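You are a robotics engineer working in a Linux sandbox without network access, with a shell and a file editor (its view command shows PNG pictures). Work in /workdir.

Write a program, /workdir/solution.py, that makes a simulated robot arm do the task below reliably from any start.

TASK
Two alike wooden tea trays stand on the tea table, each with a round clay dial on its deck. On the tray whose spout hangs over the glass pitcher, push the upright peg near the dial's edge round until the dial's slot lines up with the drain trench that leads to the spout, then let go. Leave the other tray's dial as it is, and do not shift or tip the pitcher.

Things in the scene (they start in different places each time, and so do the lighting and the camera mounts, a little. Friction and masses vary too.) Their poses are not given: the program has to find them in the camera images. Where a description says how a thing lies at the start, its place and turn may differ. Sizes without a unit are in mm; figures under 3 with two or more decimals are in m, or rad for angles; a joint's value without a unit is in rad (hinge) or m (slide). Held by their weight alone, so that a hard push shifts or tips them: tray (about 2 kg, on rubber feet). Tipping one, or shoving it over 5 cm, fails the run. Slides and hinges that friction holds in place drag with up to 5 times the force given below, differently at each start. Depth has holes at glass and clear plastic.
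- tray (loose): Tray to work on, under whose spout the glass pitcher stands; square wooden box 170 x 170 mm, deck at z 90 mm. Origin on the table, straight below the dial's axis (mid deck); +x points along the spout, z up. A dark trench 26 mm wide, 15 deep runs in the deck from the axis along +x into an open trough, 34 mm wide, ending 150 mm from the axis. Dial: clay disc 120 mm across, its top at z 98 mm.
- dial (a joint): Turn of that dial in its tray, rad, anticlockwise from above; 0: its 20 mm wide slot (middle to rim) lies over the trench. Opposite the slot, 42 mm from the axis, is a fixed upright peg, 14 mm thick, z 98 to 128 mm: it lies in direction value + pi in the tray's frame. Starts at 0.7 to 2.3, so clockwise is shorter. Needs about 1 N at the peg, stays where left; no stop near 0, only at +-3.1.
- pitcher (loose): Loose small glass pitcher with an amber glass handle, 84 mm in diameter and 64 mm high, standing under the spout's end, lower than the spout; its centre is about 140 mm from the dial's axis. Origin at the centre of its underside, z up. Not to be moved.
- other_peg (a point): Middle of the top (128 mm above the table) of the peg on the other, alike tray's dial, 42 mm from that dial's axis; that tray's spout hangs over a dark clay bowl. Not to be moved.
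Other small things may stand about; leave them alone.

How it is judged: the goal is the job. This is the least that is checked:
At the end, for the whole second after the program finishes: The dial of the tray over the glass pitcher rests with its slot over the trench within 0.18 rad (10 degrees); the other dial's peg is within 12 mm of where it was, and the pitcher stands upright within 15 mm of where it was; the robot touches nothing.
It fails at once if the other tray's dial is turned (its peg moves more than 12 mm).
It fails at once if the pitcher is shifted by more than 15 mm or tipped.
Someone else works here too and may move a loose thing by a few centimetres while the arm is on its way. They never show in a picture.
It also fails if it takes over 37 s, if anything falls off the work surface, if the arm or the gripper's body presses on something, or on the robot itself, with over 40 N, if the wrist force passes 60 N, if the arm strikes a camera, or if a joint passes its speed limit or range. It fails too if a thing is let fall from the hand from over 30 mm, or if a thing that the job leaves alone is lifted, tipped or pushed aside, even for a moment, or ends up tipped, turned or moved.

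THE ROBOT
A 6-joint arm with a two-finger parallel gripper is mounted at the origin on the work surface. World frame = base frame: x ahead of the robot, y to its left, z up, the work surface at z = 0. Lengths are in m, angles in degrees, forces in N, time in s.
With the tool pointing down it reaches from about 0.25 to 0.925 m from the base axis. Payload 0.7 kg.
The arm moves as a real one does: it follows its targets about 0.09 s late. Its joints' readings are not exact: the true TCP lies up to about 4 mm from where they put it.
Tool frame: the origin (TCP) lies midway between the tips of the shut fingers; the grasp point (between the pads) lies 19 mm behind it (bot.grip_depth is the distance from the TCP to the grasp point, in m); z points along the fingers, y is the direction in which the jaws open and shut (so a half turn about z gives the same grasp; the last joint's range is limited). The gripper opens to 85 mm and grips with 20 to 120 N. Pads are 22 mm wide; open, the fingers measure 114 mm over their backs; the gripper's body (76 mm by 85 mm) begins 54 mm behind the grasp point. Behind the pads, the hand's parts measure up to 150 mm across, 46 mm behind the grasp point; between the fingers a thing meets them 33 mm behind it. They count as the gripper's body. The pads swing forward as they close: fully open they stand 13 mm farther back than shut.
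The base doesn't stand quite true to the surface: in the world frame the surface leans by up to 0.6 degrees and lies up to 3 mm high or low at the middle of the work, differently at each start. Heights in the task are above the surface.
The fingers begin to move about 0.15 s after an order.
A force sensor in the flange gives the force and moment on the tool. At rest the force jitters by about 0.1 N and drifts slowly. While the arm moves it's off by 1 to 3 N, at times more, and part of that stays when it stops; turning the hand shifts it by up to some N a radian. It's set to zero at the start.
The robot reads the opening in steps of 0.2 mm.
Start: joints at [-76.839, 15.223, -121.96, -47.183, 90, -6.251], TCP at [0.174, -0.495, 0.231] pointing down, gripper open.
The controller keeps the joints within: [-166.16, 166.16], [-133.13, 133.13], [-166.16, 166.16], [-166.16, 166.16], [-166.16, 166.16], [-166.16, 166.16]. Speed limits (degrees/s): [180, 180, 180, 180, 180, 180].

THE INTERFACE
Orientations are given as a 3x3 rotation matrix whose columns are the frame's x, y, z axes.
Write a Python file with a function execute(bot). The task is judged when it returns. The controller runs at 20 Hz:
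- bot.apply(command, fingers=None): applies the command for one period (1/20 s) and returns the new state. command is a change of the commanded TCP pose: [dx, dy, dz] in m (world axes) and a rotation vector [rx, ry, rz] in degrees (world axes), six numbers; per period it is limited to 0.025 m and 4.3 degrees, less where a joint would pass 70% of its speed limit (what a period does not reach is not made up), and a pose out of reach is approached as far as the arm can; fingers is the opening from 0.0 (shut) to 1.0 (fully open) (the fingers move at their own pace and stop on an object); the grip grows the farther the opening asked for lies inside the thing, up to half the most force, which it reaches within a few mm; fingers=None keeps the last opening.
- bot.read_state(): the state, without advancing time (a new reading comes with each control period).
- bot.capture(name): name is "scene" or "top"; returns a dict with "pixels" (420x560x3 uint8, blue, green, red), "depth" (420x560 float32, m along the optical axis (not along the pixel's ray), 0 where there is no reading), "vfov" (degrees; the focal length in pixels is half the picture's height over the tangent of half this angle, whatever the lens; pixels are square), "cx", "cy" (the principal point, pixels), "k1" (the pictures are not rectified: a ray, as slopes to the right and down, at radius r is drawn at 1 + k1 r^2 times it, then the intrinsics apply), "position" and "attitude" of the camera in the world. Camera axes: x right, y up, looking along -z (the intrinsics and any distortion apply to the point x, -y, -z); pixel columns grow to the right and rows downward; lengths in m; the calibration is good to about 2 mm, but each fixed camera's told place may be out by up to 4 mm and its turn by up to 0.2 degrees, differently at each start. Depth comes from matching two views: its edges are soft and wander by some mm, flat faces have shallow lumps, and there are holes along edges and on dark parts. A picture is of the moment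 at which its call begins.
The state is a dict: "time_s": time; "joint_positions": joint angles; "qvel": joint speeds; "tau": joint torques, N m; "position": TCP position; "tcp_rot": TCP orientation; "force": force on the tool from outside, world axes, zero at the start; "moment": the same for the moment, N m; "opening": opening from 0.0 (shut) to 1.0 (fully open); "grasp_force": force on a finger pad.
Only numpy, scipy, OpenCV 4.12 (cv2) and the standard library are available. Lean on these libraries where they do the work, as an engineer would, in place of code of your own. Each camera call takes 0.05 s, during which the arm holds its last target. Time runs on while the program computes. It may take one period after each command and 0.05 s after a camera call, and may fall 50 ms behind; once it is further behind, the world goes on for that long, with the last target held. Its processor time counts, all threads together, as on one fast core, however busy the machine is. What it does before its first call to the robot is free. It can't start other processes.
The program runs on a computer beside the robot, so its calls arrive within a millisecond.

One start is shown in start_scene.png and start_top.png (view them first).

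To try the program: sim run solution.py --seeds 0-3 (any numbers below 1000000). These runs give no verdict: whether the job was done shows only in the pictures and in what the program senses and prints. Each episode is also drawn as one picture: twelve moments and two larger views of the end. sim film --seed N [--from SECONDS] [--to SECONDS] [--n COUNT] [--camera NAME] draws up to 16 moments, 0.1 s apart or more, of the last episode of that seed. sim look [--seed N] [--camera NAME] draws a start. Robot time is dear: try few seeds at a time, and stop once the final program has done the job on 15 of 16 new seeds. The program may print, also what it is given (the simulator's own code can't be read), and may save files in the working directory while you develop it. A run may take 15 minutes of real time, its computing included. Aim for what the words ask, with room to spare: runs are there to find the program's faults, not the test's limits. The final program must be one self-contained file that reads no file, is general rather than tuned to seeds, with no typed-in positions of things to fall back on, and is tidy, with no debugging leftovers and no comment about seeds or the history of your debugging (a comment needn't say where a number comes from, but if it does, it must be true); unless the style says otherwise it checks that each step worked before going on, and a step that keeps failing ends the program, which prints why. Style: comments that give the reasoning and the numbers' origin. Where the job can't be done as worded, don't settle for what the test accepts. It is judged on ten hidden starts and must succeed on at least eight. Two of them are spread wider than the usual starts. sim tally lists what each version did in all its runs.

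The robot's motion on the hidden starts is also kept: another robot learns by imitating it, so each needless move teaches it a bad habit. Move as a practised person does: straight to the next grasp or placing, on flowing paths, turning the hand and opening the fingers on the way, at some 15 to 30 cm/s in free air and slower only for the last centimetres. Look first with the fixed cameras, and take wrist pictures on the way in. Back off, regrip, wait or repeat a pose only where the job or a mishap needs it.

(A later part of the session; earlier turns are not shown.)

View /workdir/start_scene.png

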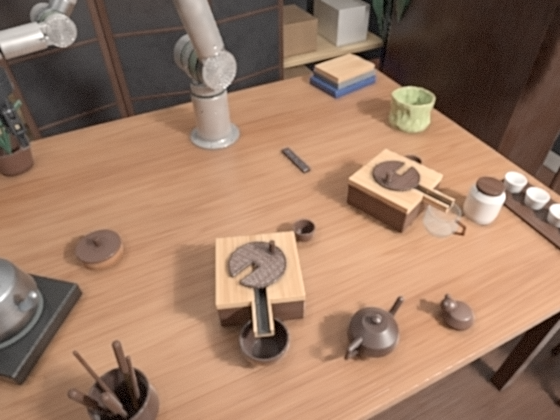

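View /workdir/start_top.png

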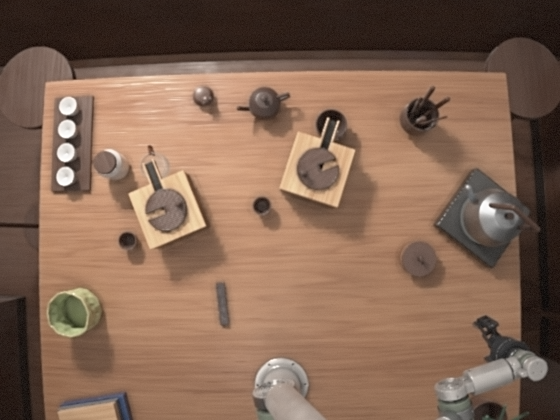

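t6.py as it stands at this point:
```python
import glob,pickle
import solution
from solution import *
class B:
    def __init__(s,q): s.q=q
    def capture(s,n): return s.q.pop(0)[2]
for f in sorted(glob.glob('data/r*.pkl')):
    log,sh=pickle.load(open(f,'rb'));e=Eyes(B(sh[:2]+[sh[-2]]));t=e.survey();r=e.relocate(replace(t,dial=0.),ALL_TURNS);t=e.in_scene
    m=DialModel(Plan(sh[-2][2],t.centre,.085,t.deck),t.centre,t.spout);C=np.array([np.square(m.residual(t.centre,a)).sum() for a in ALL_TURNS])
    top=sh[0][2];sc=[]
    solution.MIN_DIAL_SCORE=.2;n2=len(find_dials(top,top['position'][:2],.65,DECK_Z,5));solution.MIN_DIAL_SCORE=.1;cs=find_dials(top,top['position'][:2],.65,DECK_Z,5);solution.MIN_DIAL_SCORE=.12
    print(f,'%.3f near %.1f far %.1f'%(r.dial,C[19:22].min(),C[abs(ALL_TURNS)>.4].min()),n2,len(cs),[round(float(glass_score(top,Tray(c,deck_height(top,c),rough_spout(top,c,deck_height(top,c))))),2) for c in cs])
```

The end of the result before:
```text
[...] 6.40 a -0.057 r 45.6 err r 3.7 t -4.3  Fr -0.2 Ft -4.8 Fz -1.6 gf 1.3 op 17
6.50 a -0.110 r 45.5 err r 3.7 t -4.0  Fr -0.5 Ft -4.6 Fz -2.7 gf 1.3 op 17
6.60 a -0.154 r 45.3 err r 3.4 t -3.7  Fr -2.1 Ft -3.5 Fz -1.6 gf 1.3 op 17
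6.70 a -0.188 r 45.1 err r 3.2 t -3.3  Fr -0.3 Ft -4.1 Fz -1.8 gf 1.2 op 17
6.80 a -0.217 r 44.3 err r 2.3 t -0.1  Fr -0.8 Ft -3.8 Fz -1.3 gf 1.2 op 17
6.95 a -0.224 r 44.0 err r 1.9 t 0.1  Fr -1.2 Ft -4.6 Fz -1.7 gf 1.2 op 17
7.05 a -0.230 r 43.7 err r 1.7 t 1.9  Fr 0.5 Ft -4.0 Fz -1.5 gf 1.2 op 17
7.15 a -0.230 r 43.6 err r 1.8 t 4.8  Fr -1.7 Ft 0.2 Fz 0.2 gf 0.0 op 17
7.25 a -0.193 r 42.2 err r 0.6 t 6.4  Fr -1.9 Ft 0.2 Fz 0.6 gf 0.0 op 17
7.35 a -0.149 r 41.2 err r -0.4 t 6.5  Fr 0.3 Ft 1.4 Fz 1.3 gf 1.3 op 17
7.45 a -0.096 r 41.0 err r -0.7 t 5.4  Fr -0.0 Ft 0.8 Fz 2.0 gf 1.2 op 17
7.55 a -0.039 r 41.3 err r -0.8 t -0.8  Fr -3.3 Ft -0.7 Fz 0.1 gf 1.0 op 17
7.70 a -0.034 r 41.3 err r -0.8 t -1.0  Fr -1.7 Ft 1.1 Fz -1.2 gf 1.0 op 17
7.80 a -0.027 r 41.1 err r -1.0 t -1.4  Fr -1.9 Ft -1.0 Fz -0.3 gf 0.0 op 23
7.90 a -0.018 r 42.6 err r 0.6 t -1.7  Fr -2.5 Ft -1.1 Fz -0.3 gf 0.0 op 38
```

```bash
cd /workdir; sed -n '1,72p;268,$p' solution.py; awk 'length>120' solution.py
```

```text
"""Turn the dial of the tea tray over the glass pitcher until its slot lies over the trench.

The top camera finds both trays and tells glass from clay. The hand comes down with the
peg between its jaws, closes them to a loose fit and goes round the dial's axis, turning
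with the dial, so that one pad always pushes squarely on the peg. The peg is not clamped
but can slide along the pad, which limits the load that an error in the axis puts on the tray.
The scene camera, which sees under the hand, watches for a moved tray and reads the slot.

Lengths are in m, angles in rad, forces in N and times in s.
"""
from dataclasses import dataclass, replace

import cv2
import numpy as np
from scipy.interpolate import CubicHermiteSpline
from scipy.optimize import least_squares, minimize_scalar

cv2.setNumThreads(1)  # the time of all threads is charged, so more of them gain nothing

# From the task description.
DECK_Z = 0.090
DECK_HALF = 0.085
DIAL_RADIUS = 0.060
DIAL_THICK = 0.008
SLOT_HALF = 0.010
TRENCH_HALF = 0.013
TRENCH_DEEP = 0.015
TROUGH_HALF = 0.017
SPOUT_END = 0.150
PEG_ORBIT = 0.042
PEG_THICK = 0.014
PEG_HIGH = 0.030
VESSEL_AT = 0.140
VESSEL_RADIUS = 0.042
FULL_GAP = 0.085
PERIOD = 0.05

# Seeing.
CELL = 0.003           # grid of the plan views: about one top-camera pixel on the deck
EDGE_WIDTH = 0.0075    # an edge is smeared over two or three pixels
MIN_DIAL_SCORE = 0.12  # measured: dials score over 0.2, other things under 0.1
MIN_GLASS_SCORE = 1.1  # measured: the pitcher scores over 1.6, the bowl under 0.8
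SEARCH_HALF = DECK_HALF + 0.05  # takes in a tray that was moved by a few cm
ALL_TURNS = 0.15 * np.arange(-20, 21)  # the dial's range, in steps of under half the slot's width

# Moving. Heights are those of the fingertips over the dial.
PUSH_HEIGHT = 0.015              # half way up the peg: most room for a height error
HOVER_HEIGHT = PEG_HIGH + 0.045  # clears either peg and leaves most of the dial in sight
VIEW_HEIGHT = 0.160              # the scene camera, 40 degrees up or so, sees the whole dial
OPEN_GAP = 0.050                 # 18 mm of room on each side of the peg
PUSH_GAP = PEG_THICK + 0.003     # holds the peg both ways without clamping it
TRAVEL_SPEED = 0.28
SINK_SPEED = 0.08
TURN_RATE = np.radians(80)       # the controller allows 4.3 degrees a period, 86 a second
WRIST_RANGE = np.radians(158)    # of 166; the model of the wrist's angle is good to about 5
BASE_CLEARANCE = 0.31            # the reach begins at 0.25

# Checking.
AIM_TOLERANCE = 0.006  # a shift that can be made up while sinking the last centimetres
BUMP_FORCE = 8.0       # well over the sensor's error of 1 to 3 N in motion
GIVE_FORCE = 3.5       # just over that error
JAM_FORCE = 18.0       # sideways; a stiff dial with pad friction and sensor error read 13
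SIGHT_AT = 0.30        # turn left to go: room to brake, and the slot still shows light wood
TRIM_OVER = 0.07       # an error worth a nudge while the peg is still between the jaws
LOST_OVER = 0.48       # 20 mm at the peg, more than play and position errors add up to
DONE_WITHIN = 0.11     # 0.18 is allowed; the rest is room for an error of the reading
TRIES = 3


class Failure(Exception):
    """A step that cannot be done; the message says why."""

        return (faces @ shades - self.seen).ravel()

    def fit_centre(self, centre, dial):
        return least_squares(self.residual, centre, args=(dial,), method="lm",
                             x_scale=0.001, ftol=1e-3, max_nfev=20).x

    def fit_dial(self, centre, trials):
        def cost(dial):
            return np.square(self.residual(centre, dial)).sum()

        best, step = min(trials, key=cost), trials[1] - trials[0]
        return minimize_scalar(cost, bounds=(best - step, best + step), options={"xatol": 0.01}).x


def measure(shot, rough, spout_reach, dial_trials=None):
    """The tray in one picture, from a rough pose. Without trials the dial's turn is kept."""
    plan = Plan(shot, rough.centre, 1.5 * DECK_HALF, rough.deck)
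    spout = fine_spout(plan, rough.spout, spout_reach)
    model = DialModel(plan, rough.centre, spout)
    centre, dial = model.fit_centre(rough.centre, rough.dial), rough.dial
    if dial_trials is not None:
        dial = model.fit_dial(centre, dial_trials)
        centre = model.fit_centre(centre, dial)
    return Tray(centre, rough.deck, spout, dial)


class Eyes:
    """Finds the tray to work on with both cameras, then follows it with the scene camera."""

    def __init__(self, bot):
        self.bot = bot
        self.in_scene = None  # the tray where the scene camera alone puts it
        self.offset = None    # from there to the best estimate

    def survey(self):
        top, scene = self.bot.capture("top"), self.bot.capture("scene")
        trays = []
        for centre in find_dials(top, top["position"][:2], 0.65, DECK_Z, 2):
            deck = deck_height(top, centre)
            trays.append(Tray(centre, deck, rough_spout(top, centre, deck)))
        rough = max(trays, key=lambda tray: glass_score(top, tray), default=None)
        if rough is None or glass_score(top, rough) < MIN_GLASS_SCORE:
            raise Failure("no tray with the glass pitcher under its spout is in sight")
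        in_top = measure(top, rough, 0.16, ALL_TURNS)
        self.in_scene = measure(scene, replace(in_top, deck=deck_height(scene, in_top.centre)), 0.04)
        # Each camera's told place is out by some mm of its own, so the two are averaged.
        centre = (in_top.centre + self.in_scene.centre) / 2
        self.offset = centre - self.in_scene.centre
        return replace(in_top, centre=centre, deck=(in_top.deck + self.in_scene.deck) / 2)

    def relocate(self, tray, dial_trials=None):
        """The tray anew, perhaps shifted by some cm and turned a little; None if the hand hides it."""
        shot, deck = self.bot.capture("scene"), self.in_scene.deck
        found = find_dials(shot, self.in_scene.centre, SEARCH_HALF, deck, 1)
        if not found:
            return None
        seen = measure(shot, replace(tray, centre=found[0], deck=deck), 0.48, dial_trials)
        if Plan(shot, seen.centre, DIAL_RADIUS, deck).clear.mean() < 0.5:
            return None
        self.in_scene = seen
        return replace(seen, centre=seen.centre + self.offset, deck=tray.deck)

    def read_dial(self, expected):
        """The dial's turn during the push. The axis is held fixed: the hand's shadow would draw it off."""
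        tray = self.in_scene
        plan = Plan(self.bot.capture("scene"), tray.centre, DECK_HALF, tray.deck)
        return DialModel(plan, tray.centre, tray.spout).fit_dial(tray.centre, expected + ticks(0.6, 0.1))


# ---------------------------------------------------------------- moving

def periods(duration):
    return max(2, int(np.ceil(duration / PERIOD)))


def ease(duration, ramp):
    """Progress from 0 to 1, a value per period. The speed rises and falls smoothly over
    the share `ramp` of the time at each end, so its mean is 1 - ramp of its peak."""
    count = periods(duration)
    t = (np.arange(count) + 0.5) / count
    speed = np.sin(np.pi / 2 * np.minimum(1, np.minimum(t, 1 - t) / ramp)) ** 2
    return np.cumsum(speed) / speed.sum()


def glide(start, end, duration, start_rate, end_rate):
    """A cubic from start to end with the given rates, a value per period."""
    count = periods(duration)
    curve = CubicHermiteSpline([0, count * PERIOD], [start, end], [start_rate, end_rate])
    return curve(np.arange(1, count + 1) * PERIOD)


class Hand:
    """The hand, always pointing down. A pose is x, y, z and the heading of the tool's x axis."""

    def __init__(self, bot):
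        self.bot = bot
        state = bot.read_state()
        x, y, z = state["position"]
        heading = np.arctan2(state["tcp_rot"][1, 0], state["tcp_rot"][0, 0])
        self.pose = np.array([x, y, z, heading])  # as last commanded
        # Pointing down, the last joint stands at about: wrist_zero + bearing of the TCP - heading.
        self.wrist_zero = np.radians(state["joint_positions"][5]) - np.arctan2(y, x) + heading
        self.half_turns = 0

    def force(self):
        return self.bot.read_state()["force"]

    def step(self, pose, gap):
        change = pose - self.pose
        self.pose = pose
        self.bot.apply([*change[:3], 0, 0, np.degrees(change[3])], gap / FULL_GAP)

    def square_heading(self, tray, dial):
        """The heading at which the jaws open along the peg's way."""
        return tray.spout + dial + np.pi * self.half_turns

    def at_peg(self, tray, dial, height):
        """The pose astride the peg at this turn of the dial, as square as the wrist allows."""
        x, y = tray.centre - PEG_ORBIT * unit(tray.spout + dial)
        middle = self.wrist_zero + np.arctan2(y, x)
        heading = np.clip(self.square_heading(tray, dial), middle - WRIST_RANGE, middle + WRIST_RANGE)
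        return np.array([x, y, tray.deck + DIAL_THICK + height, heading])

    def choose_half_turn(self, tray):
        """Take the nearest way round that leaves the wrist room for the whole push."""
        def cost(half_turns):
            self.half_turns = half_turns
            first, last = (self.at_peg(tray, dial, 0)[3] for dial in (tray.dial, 0))
            skew = max(abs(first - self.square_heading(tray, tray.dial)), abs(last - self.square_heading(tray, 0)))
            # Up to 12 degrees of skew of the pad are accepted to save a half turn.
            return 15 * skew + abs(first - self.pose[3])

        self.half_turns = min(range(-2, 3), key=cost)


def travel(hand, goal):
    """One sweep to above the peg, setting wrist and jaws on the way.

    A sweep that comes from higher up ends still sinking; that speed is returned.
    """
    start, change = hand.pose, goal - hand.pose
    ramp, turn_ramp = 0.25, 0.15
    duration = max(0.5, np.linalg.norm(change[:2]) / TRAVEL_SPEED / (1 - ramp),
                   abs(change[3]) / TURN_RATE / (1 - turn_ramp))
    share = ease(duration, ramp)
    xy = start[:2] + np.outer(share, change[:2])
    # The line is bowed outward only if it would pass too near the base.
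    radius = np.linalg.norm(xy, axis=1)
    nearest = radius.argmin()
    bow = max(0, min(BASE_CLEARANCE, radius[0], radius[-1]) - radius[nearest])
    xy += np.outer(4 * share * (1 - share), bow * xy[nearest] / radius[nearest])
    sink = SINK_SPEED if change[2] < -0.02 else 0.0
    z = glide(start[2], goal[2], duration, 0, -sink)
    heading = start[3] + change[3] * ease(duration, turn_ramp)
    for pose in np.column_stack([xy, z, heading]):
        hand.step(pose, OPEN_GAP)
    return sink


def rise(hand, tray, height):
    """Straight up, with the jaws open."""
    start = hand.pose
    change = np.array([0, 0, tray.deck + DIAL_THICK + height - start[2], 0])
    for share in ease(max(0.7, 2 * change[2] / TRAVEL_SPEED), 0.5):
        hand.step(start + share * change, OPEN_GAP)


def look_from_clear(hand, eyes, tray):
    """After a mishap: lift the hand out of the camera's way and measure the tray afresh."""
    rise(hand, tray, VIEW_HEIGHT)
    for _ in range(TRIES):
        seen = eyes.relocate(tray, ALL_TURNS)
        if seen is not None:
            return seen
    raise Failure("the tray is no longer in sight")


def approach(hand, eyes, tray):
    """Go above the peg and look again there, as someone may have moved the tray meanwhile."""
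    for _ in range(TRIES + 1):
        sink = travel(hand, hand.at_peg(tray, tray.dial, HOVER_HEIGHT))
        tray = eyes.relocate(tray) or look_from_clear(hand, eyes, tray)
        miss = hand.at_peg(tray, tray.dial, HOVER_HEIGHT) - hand.pose
        if np.linalg.norm(miss[:3]) < AIM_TOLERANCE:
            return tray, sink
    raise Failure("the tray does not stay in one place")


def lower(hand, tray, sink):
    """Sink astride the peg and close the jaws to a loose fit. False if a finger bumps."""
    goal, unloaded = hand.at_peg(tray, tray.dial, PUSH_HEIGHT), hand.force()
    for pose in glide(hand.pose, goal, 0.85, [0, 0, -sink, 0], np.zeros(4)):
        # The fingers answer 0.15 s late, by when their tips are well below the peg's top.
        hand.step(pose, PUSH_GAP if pose[2] < goal[2] + 0.006 else OPEN_GAP)
        if (hand.force() - unloaded)[2] > BUMP_FORCE:
            # The command runs ahead of the arm; taking that lead back ends the pressing.
            hand.step(np.r_[hand.bot.read_state()["position"], pose[3]], OPEN_GAP)
            return False
    return True


class Arc:
    """Steers the hand round the dial's axis. Places on the arc are given as turns of the dial.

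    Drag and joint friction hold the arm some mm behind its command, and by a changing
    amount; 4 mm are 0.1 rad here. So that shortfall is measured and added to the command.
    """

    def __init__(self, hand, tray):
        self.hand, self.tray = hand, tray
        self.unloaded = hand.force()
        self.sent = [tray.dial] * 3
        self.shortfall = 0.0
        self.give = 0.0

    def reached(self):
        """Where the hand is on the arc, by its joints."""
        x, y = local(self.hand.bot.read_state()["position"], self.tray.centre, self.tray.spout + self.sent[-1])
        return self.sent[-1] + np.arctan2(-y, -x)

    def step(self, aim):
        """One period's command. False if the peg jams."""
        self.sent.append(aim + self.shortfall)
        outward = -unit(self.tray.spout + aim)
        pose = self.hand.at_peg(self.tray, aim, PUSH_HEIGHT)
        pose[:2] = self.hand.at_peg(self.tray, self.sent[-1], PUSH_HEIGHT)[:2] + self.give * outward
        self.hand.step(pose, PUSH_GAP)

        # A free arm would by now be between the two commands before this one.
        shortfall = np.mean(self.sent[-3:-1]) - self.reached()
        self.shortfall += 0.25 * (np.clip(shortfall, -0.2, 0.2) - self.shortfall)
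        # A stiff dial presses the peg so hard on the pad that it will not slide, and an
        # error in the axis would then drag the tray. So the arc gives way to a radial pull,
        # by 0.2 mm per N and period, and by 4 mm at most: the pad is 11 mm to each side.
        force = (self.hand.force() - self.unloaded)[:2]
        pull = force @ outward - np.clip(force @ outward, -GIVE_FORCE, GIVE_FORCE)
        self.give = np.clip(self.give + 0.0002 * pull, -0.004, 0.004)
        return np.linalg.norm(force) < JAM_FORCE

    def follow(self, aims):
        return all(self.step(aim) for aim in aims)

    def finish(self, aims):
        """Follow the aims until the hand is within a mm of the last, waiting for it if need be."""
        goal = aims[-1]
        sense = np.sign(goal - self.reached())
        for aim in np.r_[aims, [goal] * periods(0.4)]:
            if not self.step(aim):
                return False
            if sense * (goal - self.reached()) < 0.001 / PEG_ORBIT:
                break
        self.shortfall = 0.0  # left on, it would make the arm creep past the goal
        return self.step(goal)

    def read_dial(self, eyes):
        """The dial's turn, and how far that is from the hand's place at the same moment."""
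        reached = self.reached()
        dial = eyes.read_dial(reached)
        self.sent.append(self.sent[-1])  # the command is held while the picture is taken
        return dial, dial - reached


def push(hand, eyes, tray):
    """Take the peg round to the goal. False if it jams or does not follow the hand."""
    # The dial differs from the hand's place by the play in the jaws and by the errors of
    # cameras and joints. One look late in the push shows the sum, and the rest of the arc
    # is fitted to it.
    arc, ramp = Arc(hand, tray), 0.3
    aims = tray.dial * (1 - ease(abs(tray.dial) / TURN_RATE / (1 - ramp) + 0.3, ramp))
    look = np.argmax(np.abs(aims) < min(SIGHT_AT, abs(tray.dial) / 3))
    if not arc.follow(aims[:look + 1]):
        return False
    _, offset = arc.read_dial(eyes)
    if abs(offset) > LOST_OVER:
        return False
    rate = (aims[look] - aims[look - 1]) / PERIOD
    sense = np.sign(rate)
    # Even braking takes twice as long as going on at this rate would.
    aims = glide(aims[look], -offset, np.clip(2 * abs((offset + aims[look]) / rate), 0.3, 1.0), rate, 0)

    for _ in range(TRIES):
        if not arc.finish(aims):
            return False
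        dial, offset = arc.read_dial(eyes)
        if abs(dial) < TRIM_OVER or abs(offset) > LOST_OVER:
            break
        # Nudge. To turn back, the other pad must first cross the play.
        play = (PUSH_GAP - PEG_THICK) / PEG_ORBIT if dial * sense > 0 else 0
        sense = -np.sign(dial)
        change = sense * play - offset - aims[-1]
        aims = aims[-1] + change * ease(0.3 + 1.5 * abs(change), 0.5)
    return abs(dial) < DONE_WITHIN


def let_go(hand, tray):
    hand.step(hand.pose, OPEN_GAP)  # a head start for the fingers, which answer later than the arm
    rise(hand, tray, HOVER_HEIGHT)


def turn_dial(bot):
    """Do the job and return the dial's last reading."""
    eyes, hand = Eyes(bot), Hand(bot)
    tray = eyes.survey()
    for _ in range(TRIES):
        hand.choose_half_turn(tray)
        tray, sink = approach(hand, eyes, tray)
        if not lower(hand, tray, sink):
            print("A finger bumped on the way down.")
        elif not push(hand, eyes, tray):
            print("The peg jammed or did not follow the hand.")
        else:
            let_go(hand, tray)
            seen = eyes.relocate(replace(tray, dial=0.0), ALL_TURNS)
            if seen is not None and abs(seen.dial) < DONE_WITHIN:
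                return seen.dial
            print("The slot was not seen over the trench after letting go.")
        tray = look_from_clear(hand, eyes, tray)
        if abs(tray.dial) < DONE_WITHIN:
            return tray.dial
    raise Failure(f"the dial still stands at {tray.dial:+.2f} rad after {TRIES} tries")


def execute(bot):
    try:
        print(f"Done: the slot lies over the trench, off by {turn_dial(bot):+.3f} rad.")
    except Failure as failure:
        print(f"Stopped: {failure}.")
```

```bash
cd /workdir; python3 - <<'E'
s=open('solution.py').read()
s=s.replace("# Even braking takes","# Steady braking takes")
s=s.replace("""but can slide along the pad, which limits the load that an error in the axis puts on the tray.
The scene camera, which sees under the hand, watches for a moved tray and reads the slot.""","""but can slide along the pad, which limits the load that an error in the axis puts on the
tray. The scene camera, which sees under the hand, watches for a moved tray and reads the
slot.""")
open('solution.py','w').write(s)
E
sim run solution.py --seeds 200-207 | grep -v drawn; sim run solution.py --seeds 208-215 | grep -v drawn
python3 - <<'E'
import cv2,glob,numpy as np
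for k in (0,1):
    T=[]
    for s in range(200+8*k,208+8*k):
        im=cv2.imread(glob.glob(f'pics/film_*_{s}.png')[0]);b=im[-450:]
        t=np.hstack([b[90:350,120:480],b[110:370,740:1160]]);t=cv2.resize(t,None,fx=1.35,fy=1.35,interpolation=cv2.INTER_CUBIC);cv2.putText(t,str(s),(5,25),0,.8,(0,255,255),2);T.append(t)
    cv2.imwrite('ab'[k]+'.png',np.vstack([np.hstack(T[i:i+2]) for i in range(0,8,2)]))
E
```

View /workdir/a.png

View /workdir/b.png

```text
seed 200: ran (9.21 s, 0.06 s of it while the program computed)
  peaks (forces smoothed over 0.04 s; joint_speed as a share of its limit): {'wrist_N': 9.19, 'joint_speed': 0.38}
  printed:
    Done: the slot lies over the trench, off by +0.011 rad.
seed 201: ran (8.54 s, 0.09 s of it while the program computed)
  peaks (forces smoothed over 0.04 s; joint_speed as a share of its limit): {'wrist_N': 4.66, 'joint_speed': 0.36}
  printed:
    Done: the slot lies over the trench, off by -0.015 rad.
seed 202: ran (8.57 s, 0.07 s of it while the program computed)
  peaks (forces smoothed over 0.04 s; joint_speed as a share of its limit): {'wrist_N': 13.36, 'joint_speed': 0.39}
  printed:
    Done: the slot lies over the trench, off by -0.020 rad.
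seed 203: ran (8.48 s, 0.08 s of it while the program computed)
  peaks (forces smoothed over 0.04 s; joint_speed as a share of its limit): {'wrist_N': 7.91, 'joint_speed': 0.33}
  printed:
    Done: the slot lies over the trench, off by -0.016 rad.
seed 204: ran (9.3 s, 0.05 s of it while the program computed)
  peaks (forces smoothed over 0.04 s; joint_speed as a share of its limit): {'wrist_N': 11.09, 'joint_speed': 0.35}
  printed:
    Done: the slot lies over the trench, off by +0.019 rad.
seed 205: ran (8.1 s)
  peaks (forces smoothed over 0.04 s; joint_speed as a share of its limit): {'wrist_N': 8.78, 'joint_speed': 0.37}
  printed:
    Done: the slot lies over the trench, off by -0.042 rad.
seed 206: ran (9.0 s)
  peaks (forces smoothed over 0.04 s; joint_speed as a share of its limit): {'wrist_N': 10.03, 'joint_speed': 0.4}
  printed:
    Done: the slot lies over the trench, off by -0.056 rad.
seed 207: ran (6.9 s)
  peaks (forces smoothed over 0.04 s; joint_speed as a share of its limit): {'wrist_N': 6.69, 'joint_speed': 0.35}
  printed:
    Done: the slot lies over the trench, off by +0.039 rad.
8 run
seed 208: ran (8.15 s)
  peaks (forces smoothed over 0.04 s; joint_speed as a share of its limit): {'wrist_N': 6.14, 'joint_speed': 0.36}
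  printed:
    Done: the slot lies over the trench, off by -0.024 rad.
seed 209: ran (6.45 s)
  peaks (forces smoothed over 0.04 s; joint_speed as a share of its limit): {'wrist_N': 10.09, 'joint_speed': 0.34}
  printed:
    Done: the slot lies over the trench, off by +0.020 rad.
seed 210: ran (7.75 s, 0.05 s of it while the program computed)
  peaks (forces smoothed over 0.04 s; joint_speed as a share of its limit): {'wrist_N': 4.03, 'joint_speed': 0.35}
  printed:
    Done: the slot lies over the trench, off by +0.019 rad.
seed 211: ran (7.6 s)
  peaks (forces smoothed over 0.04 s; joint_speed as a share of its limit): {'wrist_N': 3.76, 'joint_speed': 0.39}
  printed:
    Done: the slot lies over the trench, off by +0.071 rad.
seed 212: ran (8.25 s)
  peaks (forces smoothed over 0.04 s; joint_speed as a share of its limit): {'wrist_N': 5.86, 'joint_speed': 0.37}
  printed:
    Done: the slot lies over the trench, off by +0.032 rad.
seed 213: ran (7.05 s)
  peaks (forces smoothed over 0.04 s; joint_speed as a share of its limit): {'wrist_N': 4.81, 'joint_speed': 0.37}
  printed:
    Done: the slot lies over the trench, off by +0.035 rad.
seed 214: ran (8.5 s)
  peaks (forces smoothed over 0.04 s; joint_speed as a share of its limit): {'wrist_N': 7.67, 'joint_speed': 0.37}
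  printed:
    Done: the slot lies over the trench, off by -0.008 rad.
seed 215: ran (9.15 s)
  peaks (forces smoothed over 0.04 s; joint_speed as a share of its limit): {'wrist_N': 6.0, 'joint_speed': 0.38}
  printed:
    Done: the slot lies over the trench, off by -0.003 rad.
8 run
```

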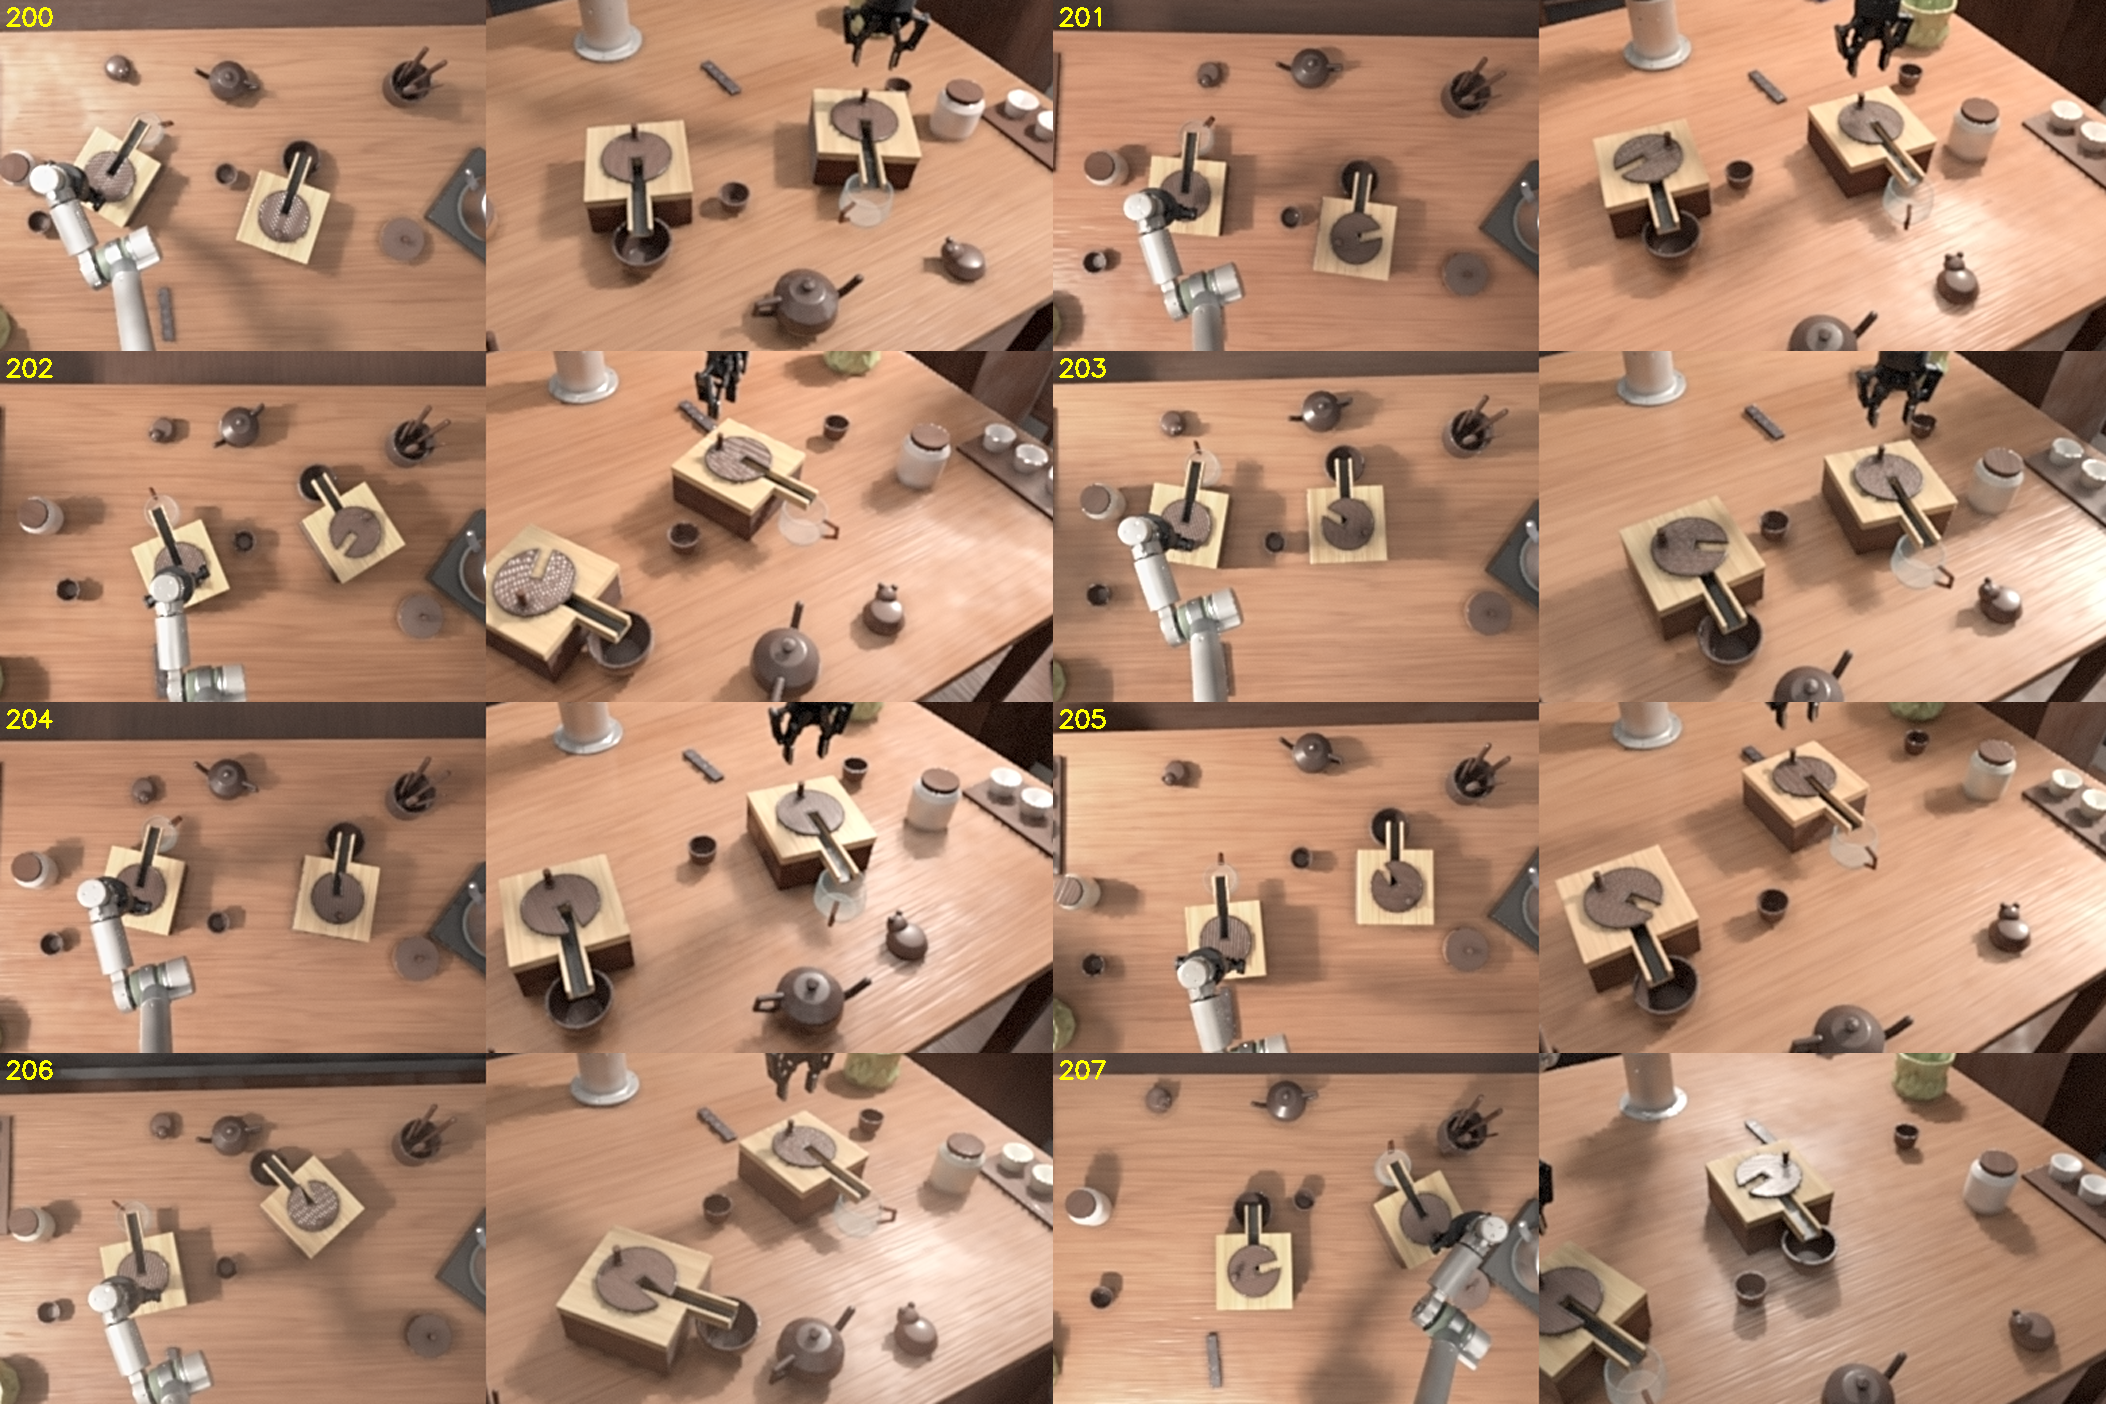

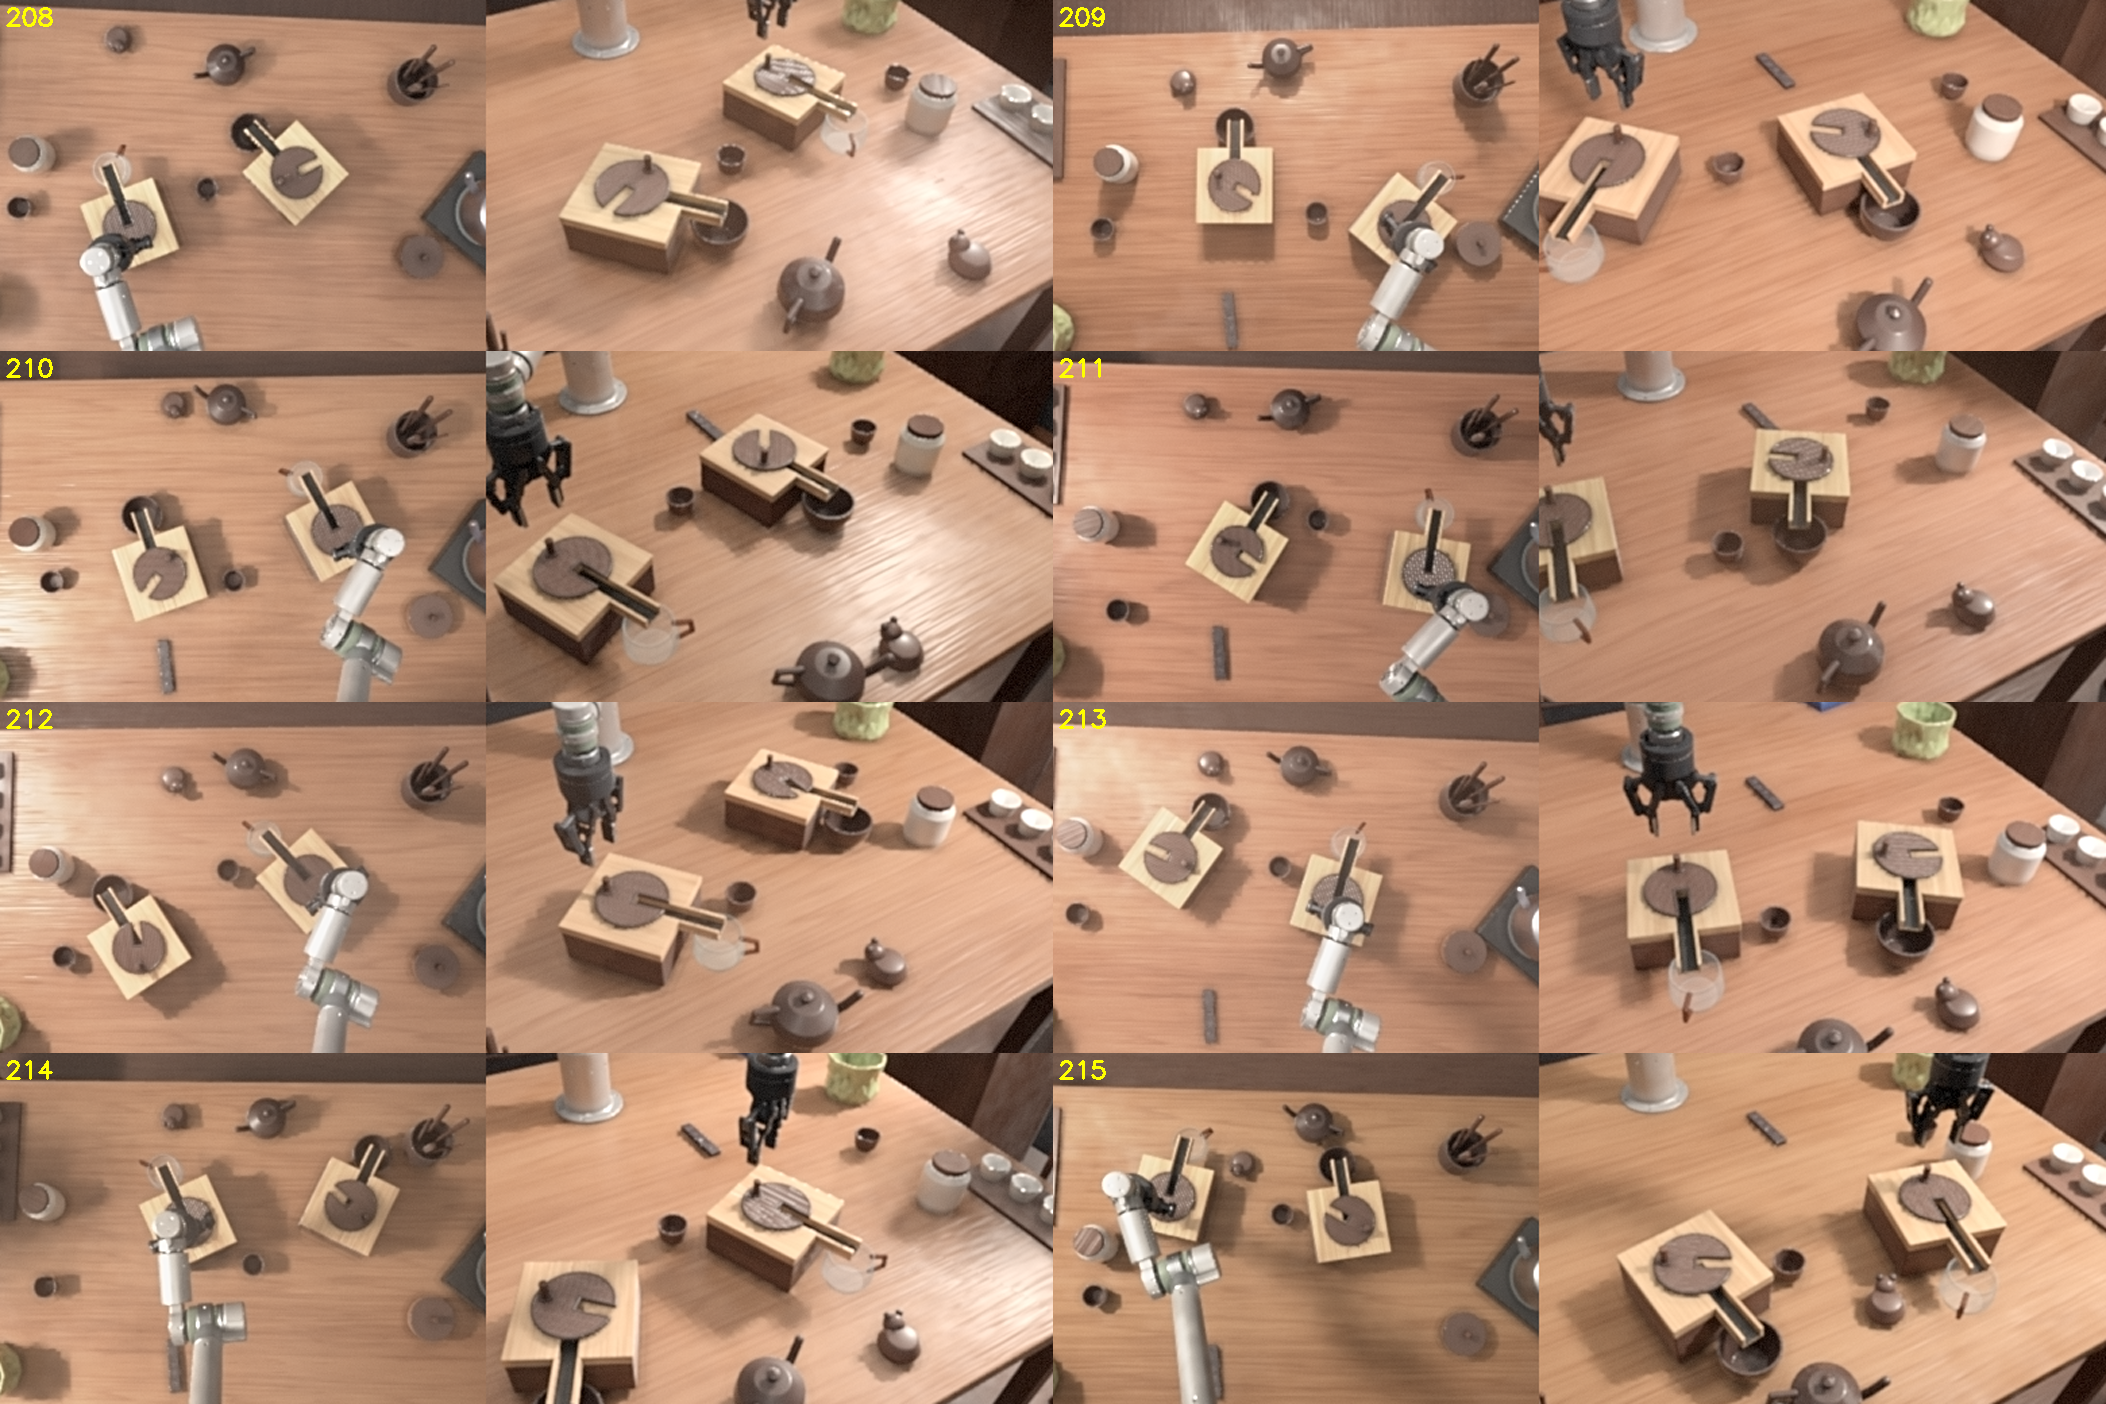

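```bash
cd /workdir; python3 - <<'E'
import cv2,glob,numpy as np,pickle
T=[]
for s in range(200,216):
    im=cv2.imread(glob.glob(f'pics/film_*_{s}.png')[0]);a=im[:225,:300]*1.;b=im[450:675,900:1200]*1.
    t=cv2.resize(np.clip(128+2*(a-b*a.mean()/b.mean()),0,255).astype('u1'),None,fx=1.6,fy=1.6);cv2.putText(t,str(s),(5,345),0,.8,(0,255,255),2);T.append(t)
cv2.imwrite('a.png',np.vstack([np.hstack(T[i:i+4]) for i in range(0,16,4)]))
import solution
from solution import *
class B:
    def __init__(s,q): s.q=q
    def capture(s,n): return s.q.pop(0)[2]
for f in sorted(glob.glob('data/r*.pkl')):
    solution.MIN_DIAL_SCORE=.12
    log,sh=pickle.load(open(f,'rb'));e=Eyes(B(sh[:2]));e.survey();t=e.in_scene;o=[]
    for c in (sh[1][2],sh[2][2],sh[-2][2]):
        for th in np.arange(.4,0,-.01):
            solution.MIN_DIAL_SCORE=th
            if find_dials(c,t.centre,SEARCH_HALF,t.deck,1):break
        o.append(round(float(th),2))
    print(f,o)
E
sim tally | tail -30
```

View /workdir/a.png

```text
data/r4344406.pkl [0.23, 0.23, 0.27]
data/r4419245.pkl [0.25, 0.25, 0.32]
data/r4450548.pkl [0.22, 0.22, 0.25]
data/r4500207.pkl [0.14, 0.15, 0.15]
data/r4504186.pkl [0.25, 0.26, 0.25]
data/r4510399.pkl [0.22, 0.22, 0.26]
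data/r4521073.pkl [0.22, 0.22, 0.28]
data/r4526904.pkl [0.22, 0.21, 0.25]
data/r4533827.pkl [0.24, 0.24, 0.31]
data/r4533883.pkl [0.24, 0.24, 0.28]
data/r4543395.pkl [0.21, 0.2, 0.22]
data/r4582075.pkl [0.22, 0.21, 0.23]
data/r4595080.pkl [0.21, 0.21, 0.27]
data/r4675811.pkl [0.16, 0.17, 0.2]
data/r4782791.pkl [0.19, 0.19, 0.2]
data/r4835845.pkl [0.26, 0.26, 0.31]
data/r4872086.pkl [0.2, 0.21, 0.24]
data/r4888520.pkl [0.13, 0.13, 0.15]
versions 1-2: 10 runs
version 3, dev.py: 8 runs, on seeds 4-11; peak wrist force 10 N, highest fall 0 mm, largest shift of a thing to be left alone 0 mm
version 4, dev_early.py: 1 runs, on seeds 12; peak wrist force 6 N, highest fall 0 mm, largest shift of a thing to be left alone 0 mm
version 5, dev_late.py: 1 runs, on seeds 13; peak wrist force 32 N, highest fall 0 mm, largest shift of a thing to be left alone 0 mm
version 6, dev_radial.py: 1 runs, on seeds 14; peak wrist force 2 N, highest fall 0 mm, largest shift of a thing to be left alone 0 mm
version 7, dev_early.py: 1 runs, on seeds 14; peak wrist force 6 N, highest fall 0 mm, largest shift of a thing to be left alone 0 mm
version 8, dev_late.py: 1 runs, on seeds 14; peak wrist force 32 N, highest fall 0 mm, largest shift of a thing to be left alone 0 mm
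version 9, dev_radial.py: 1 runs, on seeds 14; peak wrist force 9 N, highest fall 0 mm, largest shift of a thing to be left alone 0 mm
version 10, solution.py: 16 runs, on seeds 100-115; peak wrist force 12 N, highest fall 0 mm, largest shift of a thing to be left alone 0 mm
version 11, dev.py: 2 runs, on seeds 106-107; peak wrist force 11 N, highest fall 0 mm, largest shift of a thing to be left alone 0 mm
version 12, dev.py: 3 runs, on seeds 105-107; peak wrist force 10 N, highest fall 0 mm, largest shift of a thing to be left alone 0 mm
version 13, dev.py: 3 runs, on seeds 105-107; peak wrist force 10 N, highest fall 0 mm, largest shift of a thing to be left alone 0 mm
version 14, solution.py as it stands: 16 runs, on seeds 200-215; peak wrist force 13 N, highest fall 0 mm, largest shift of a thing to be left alone 0 mm
```

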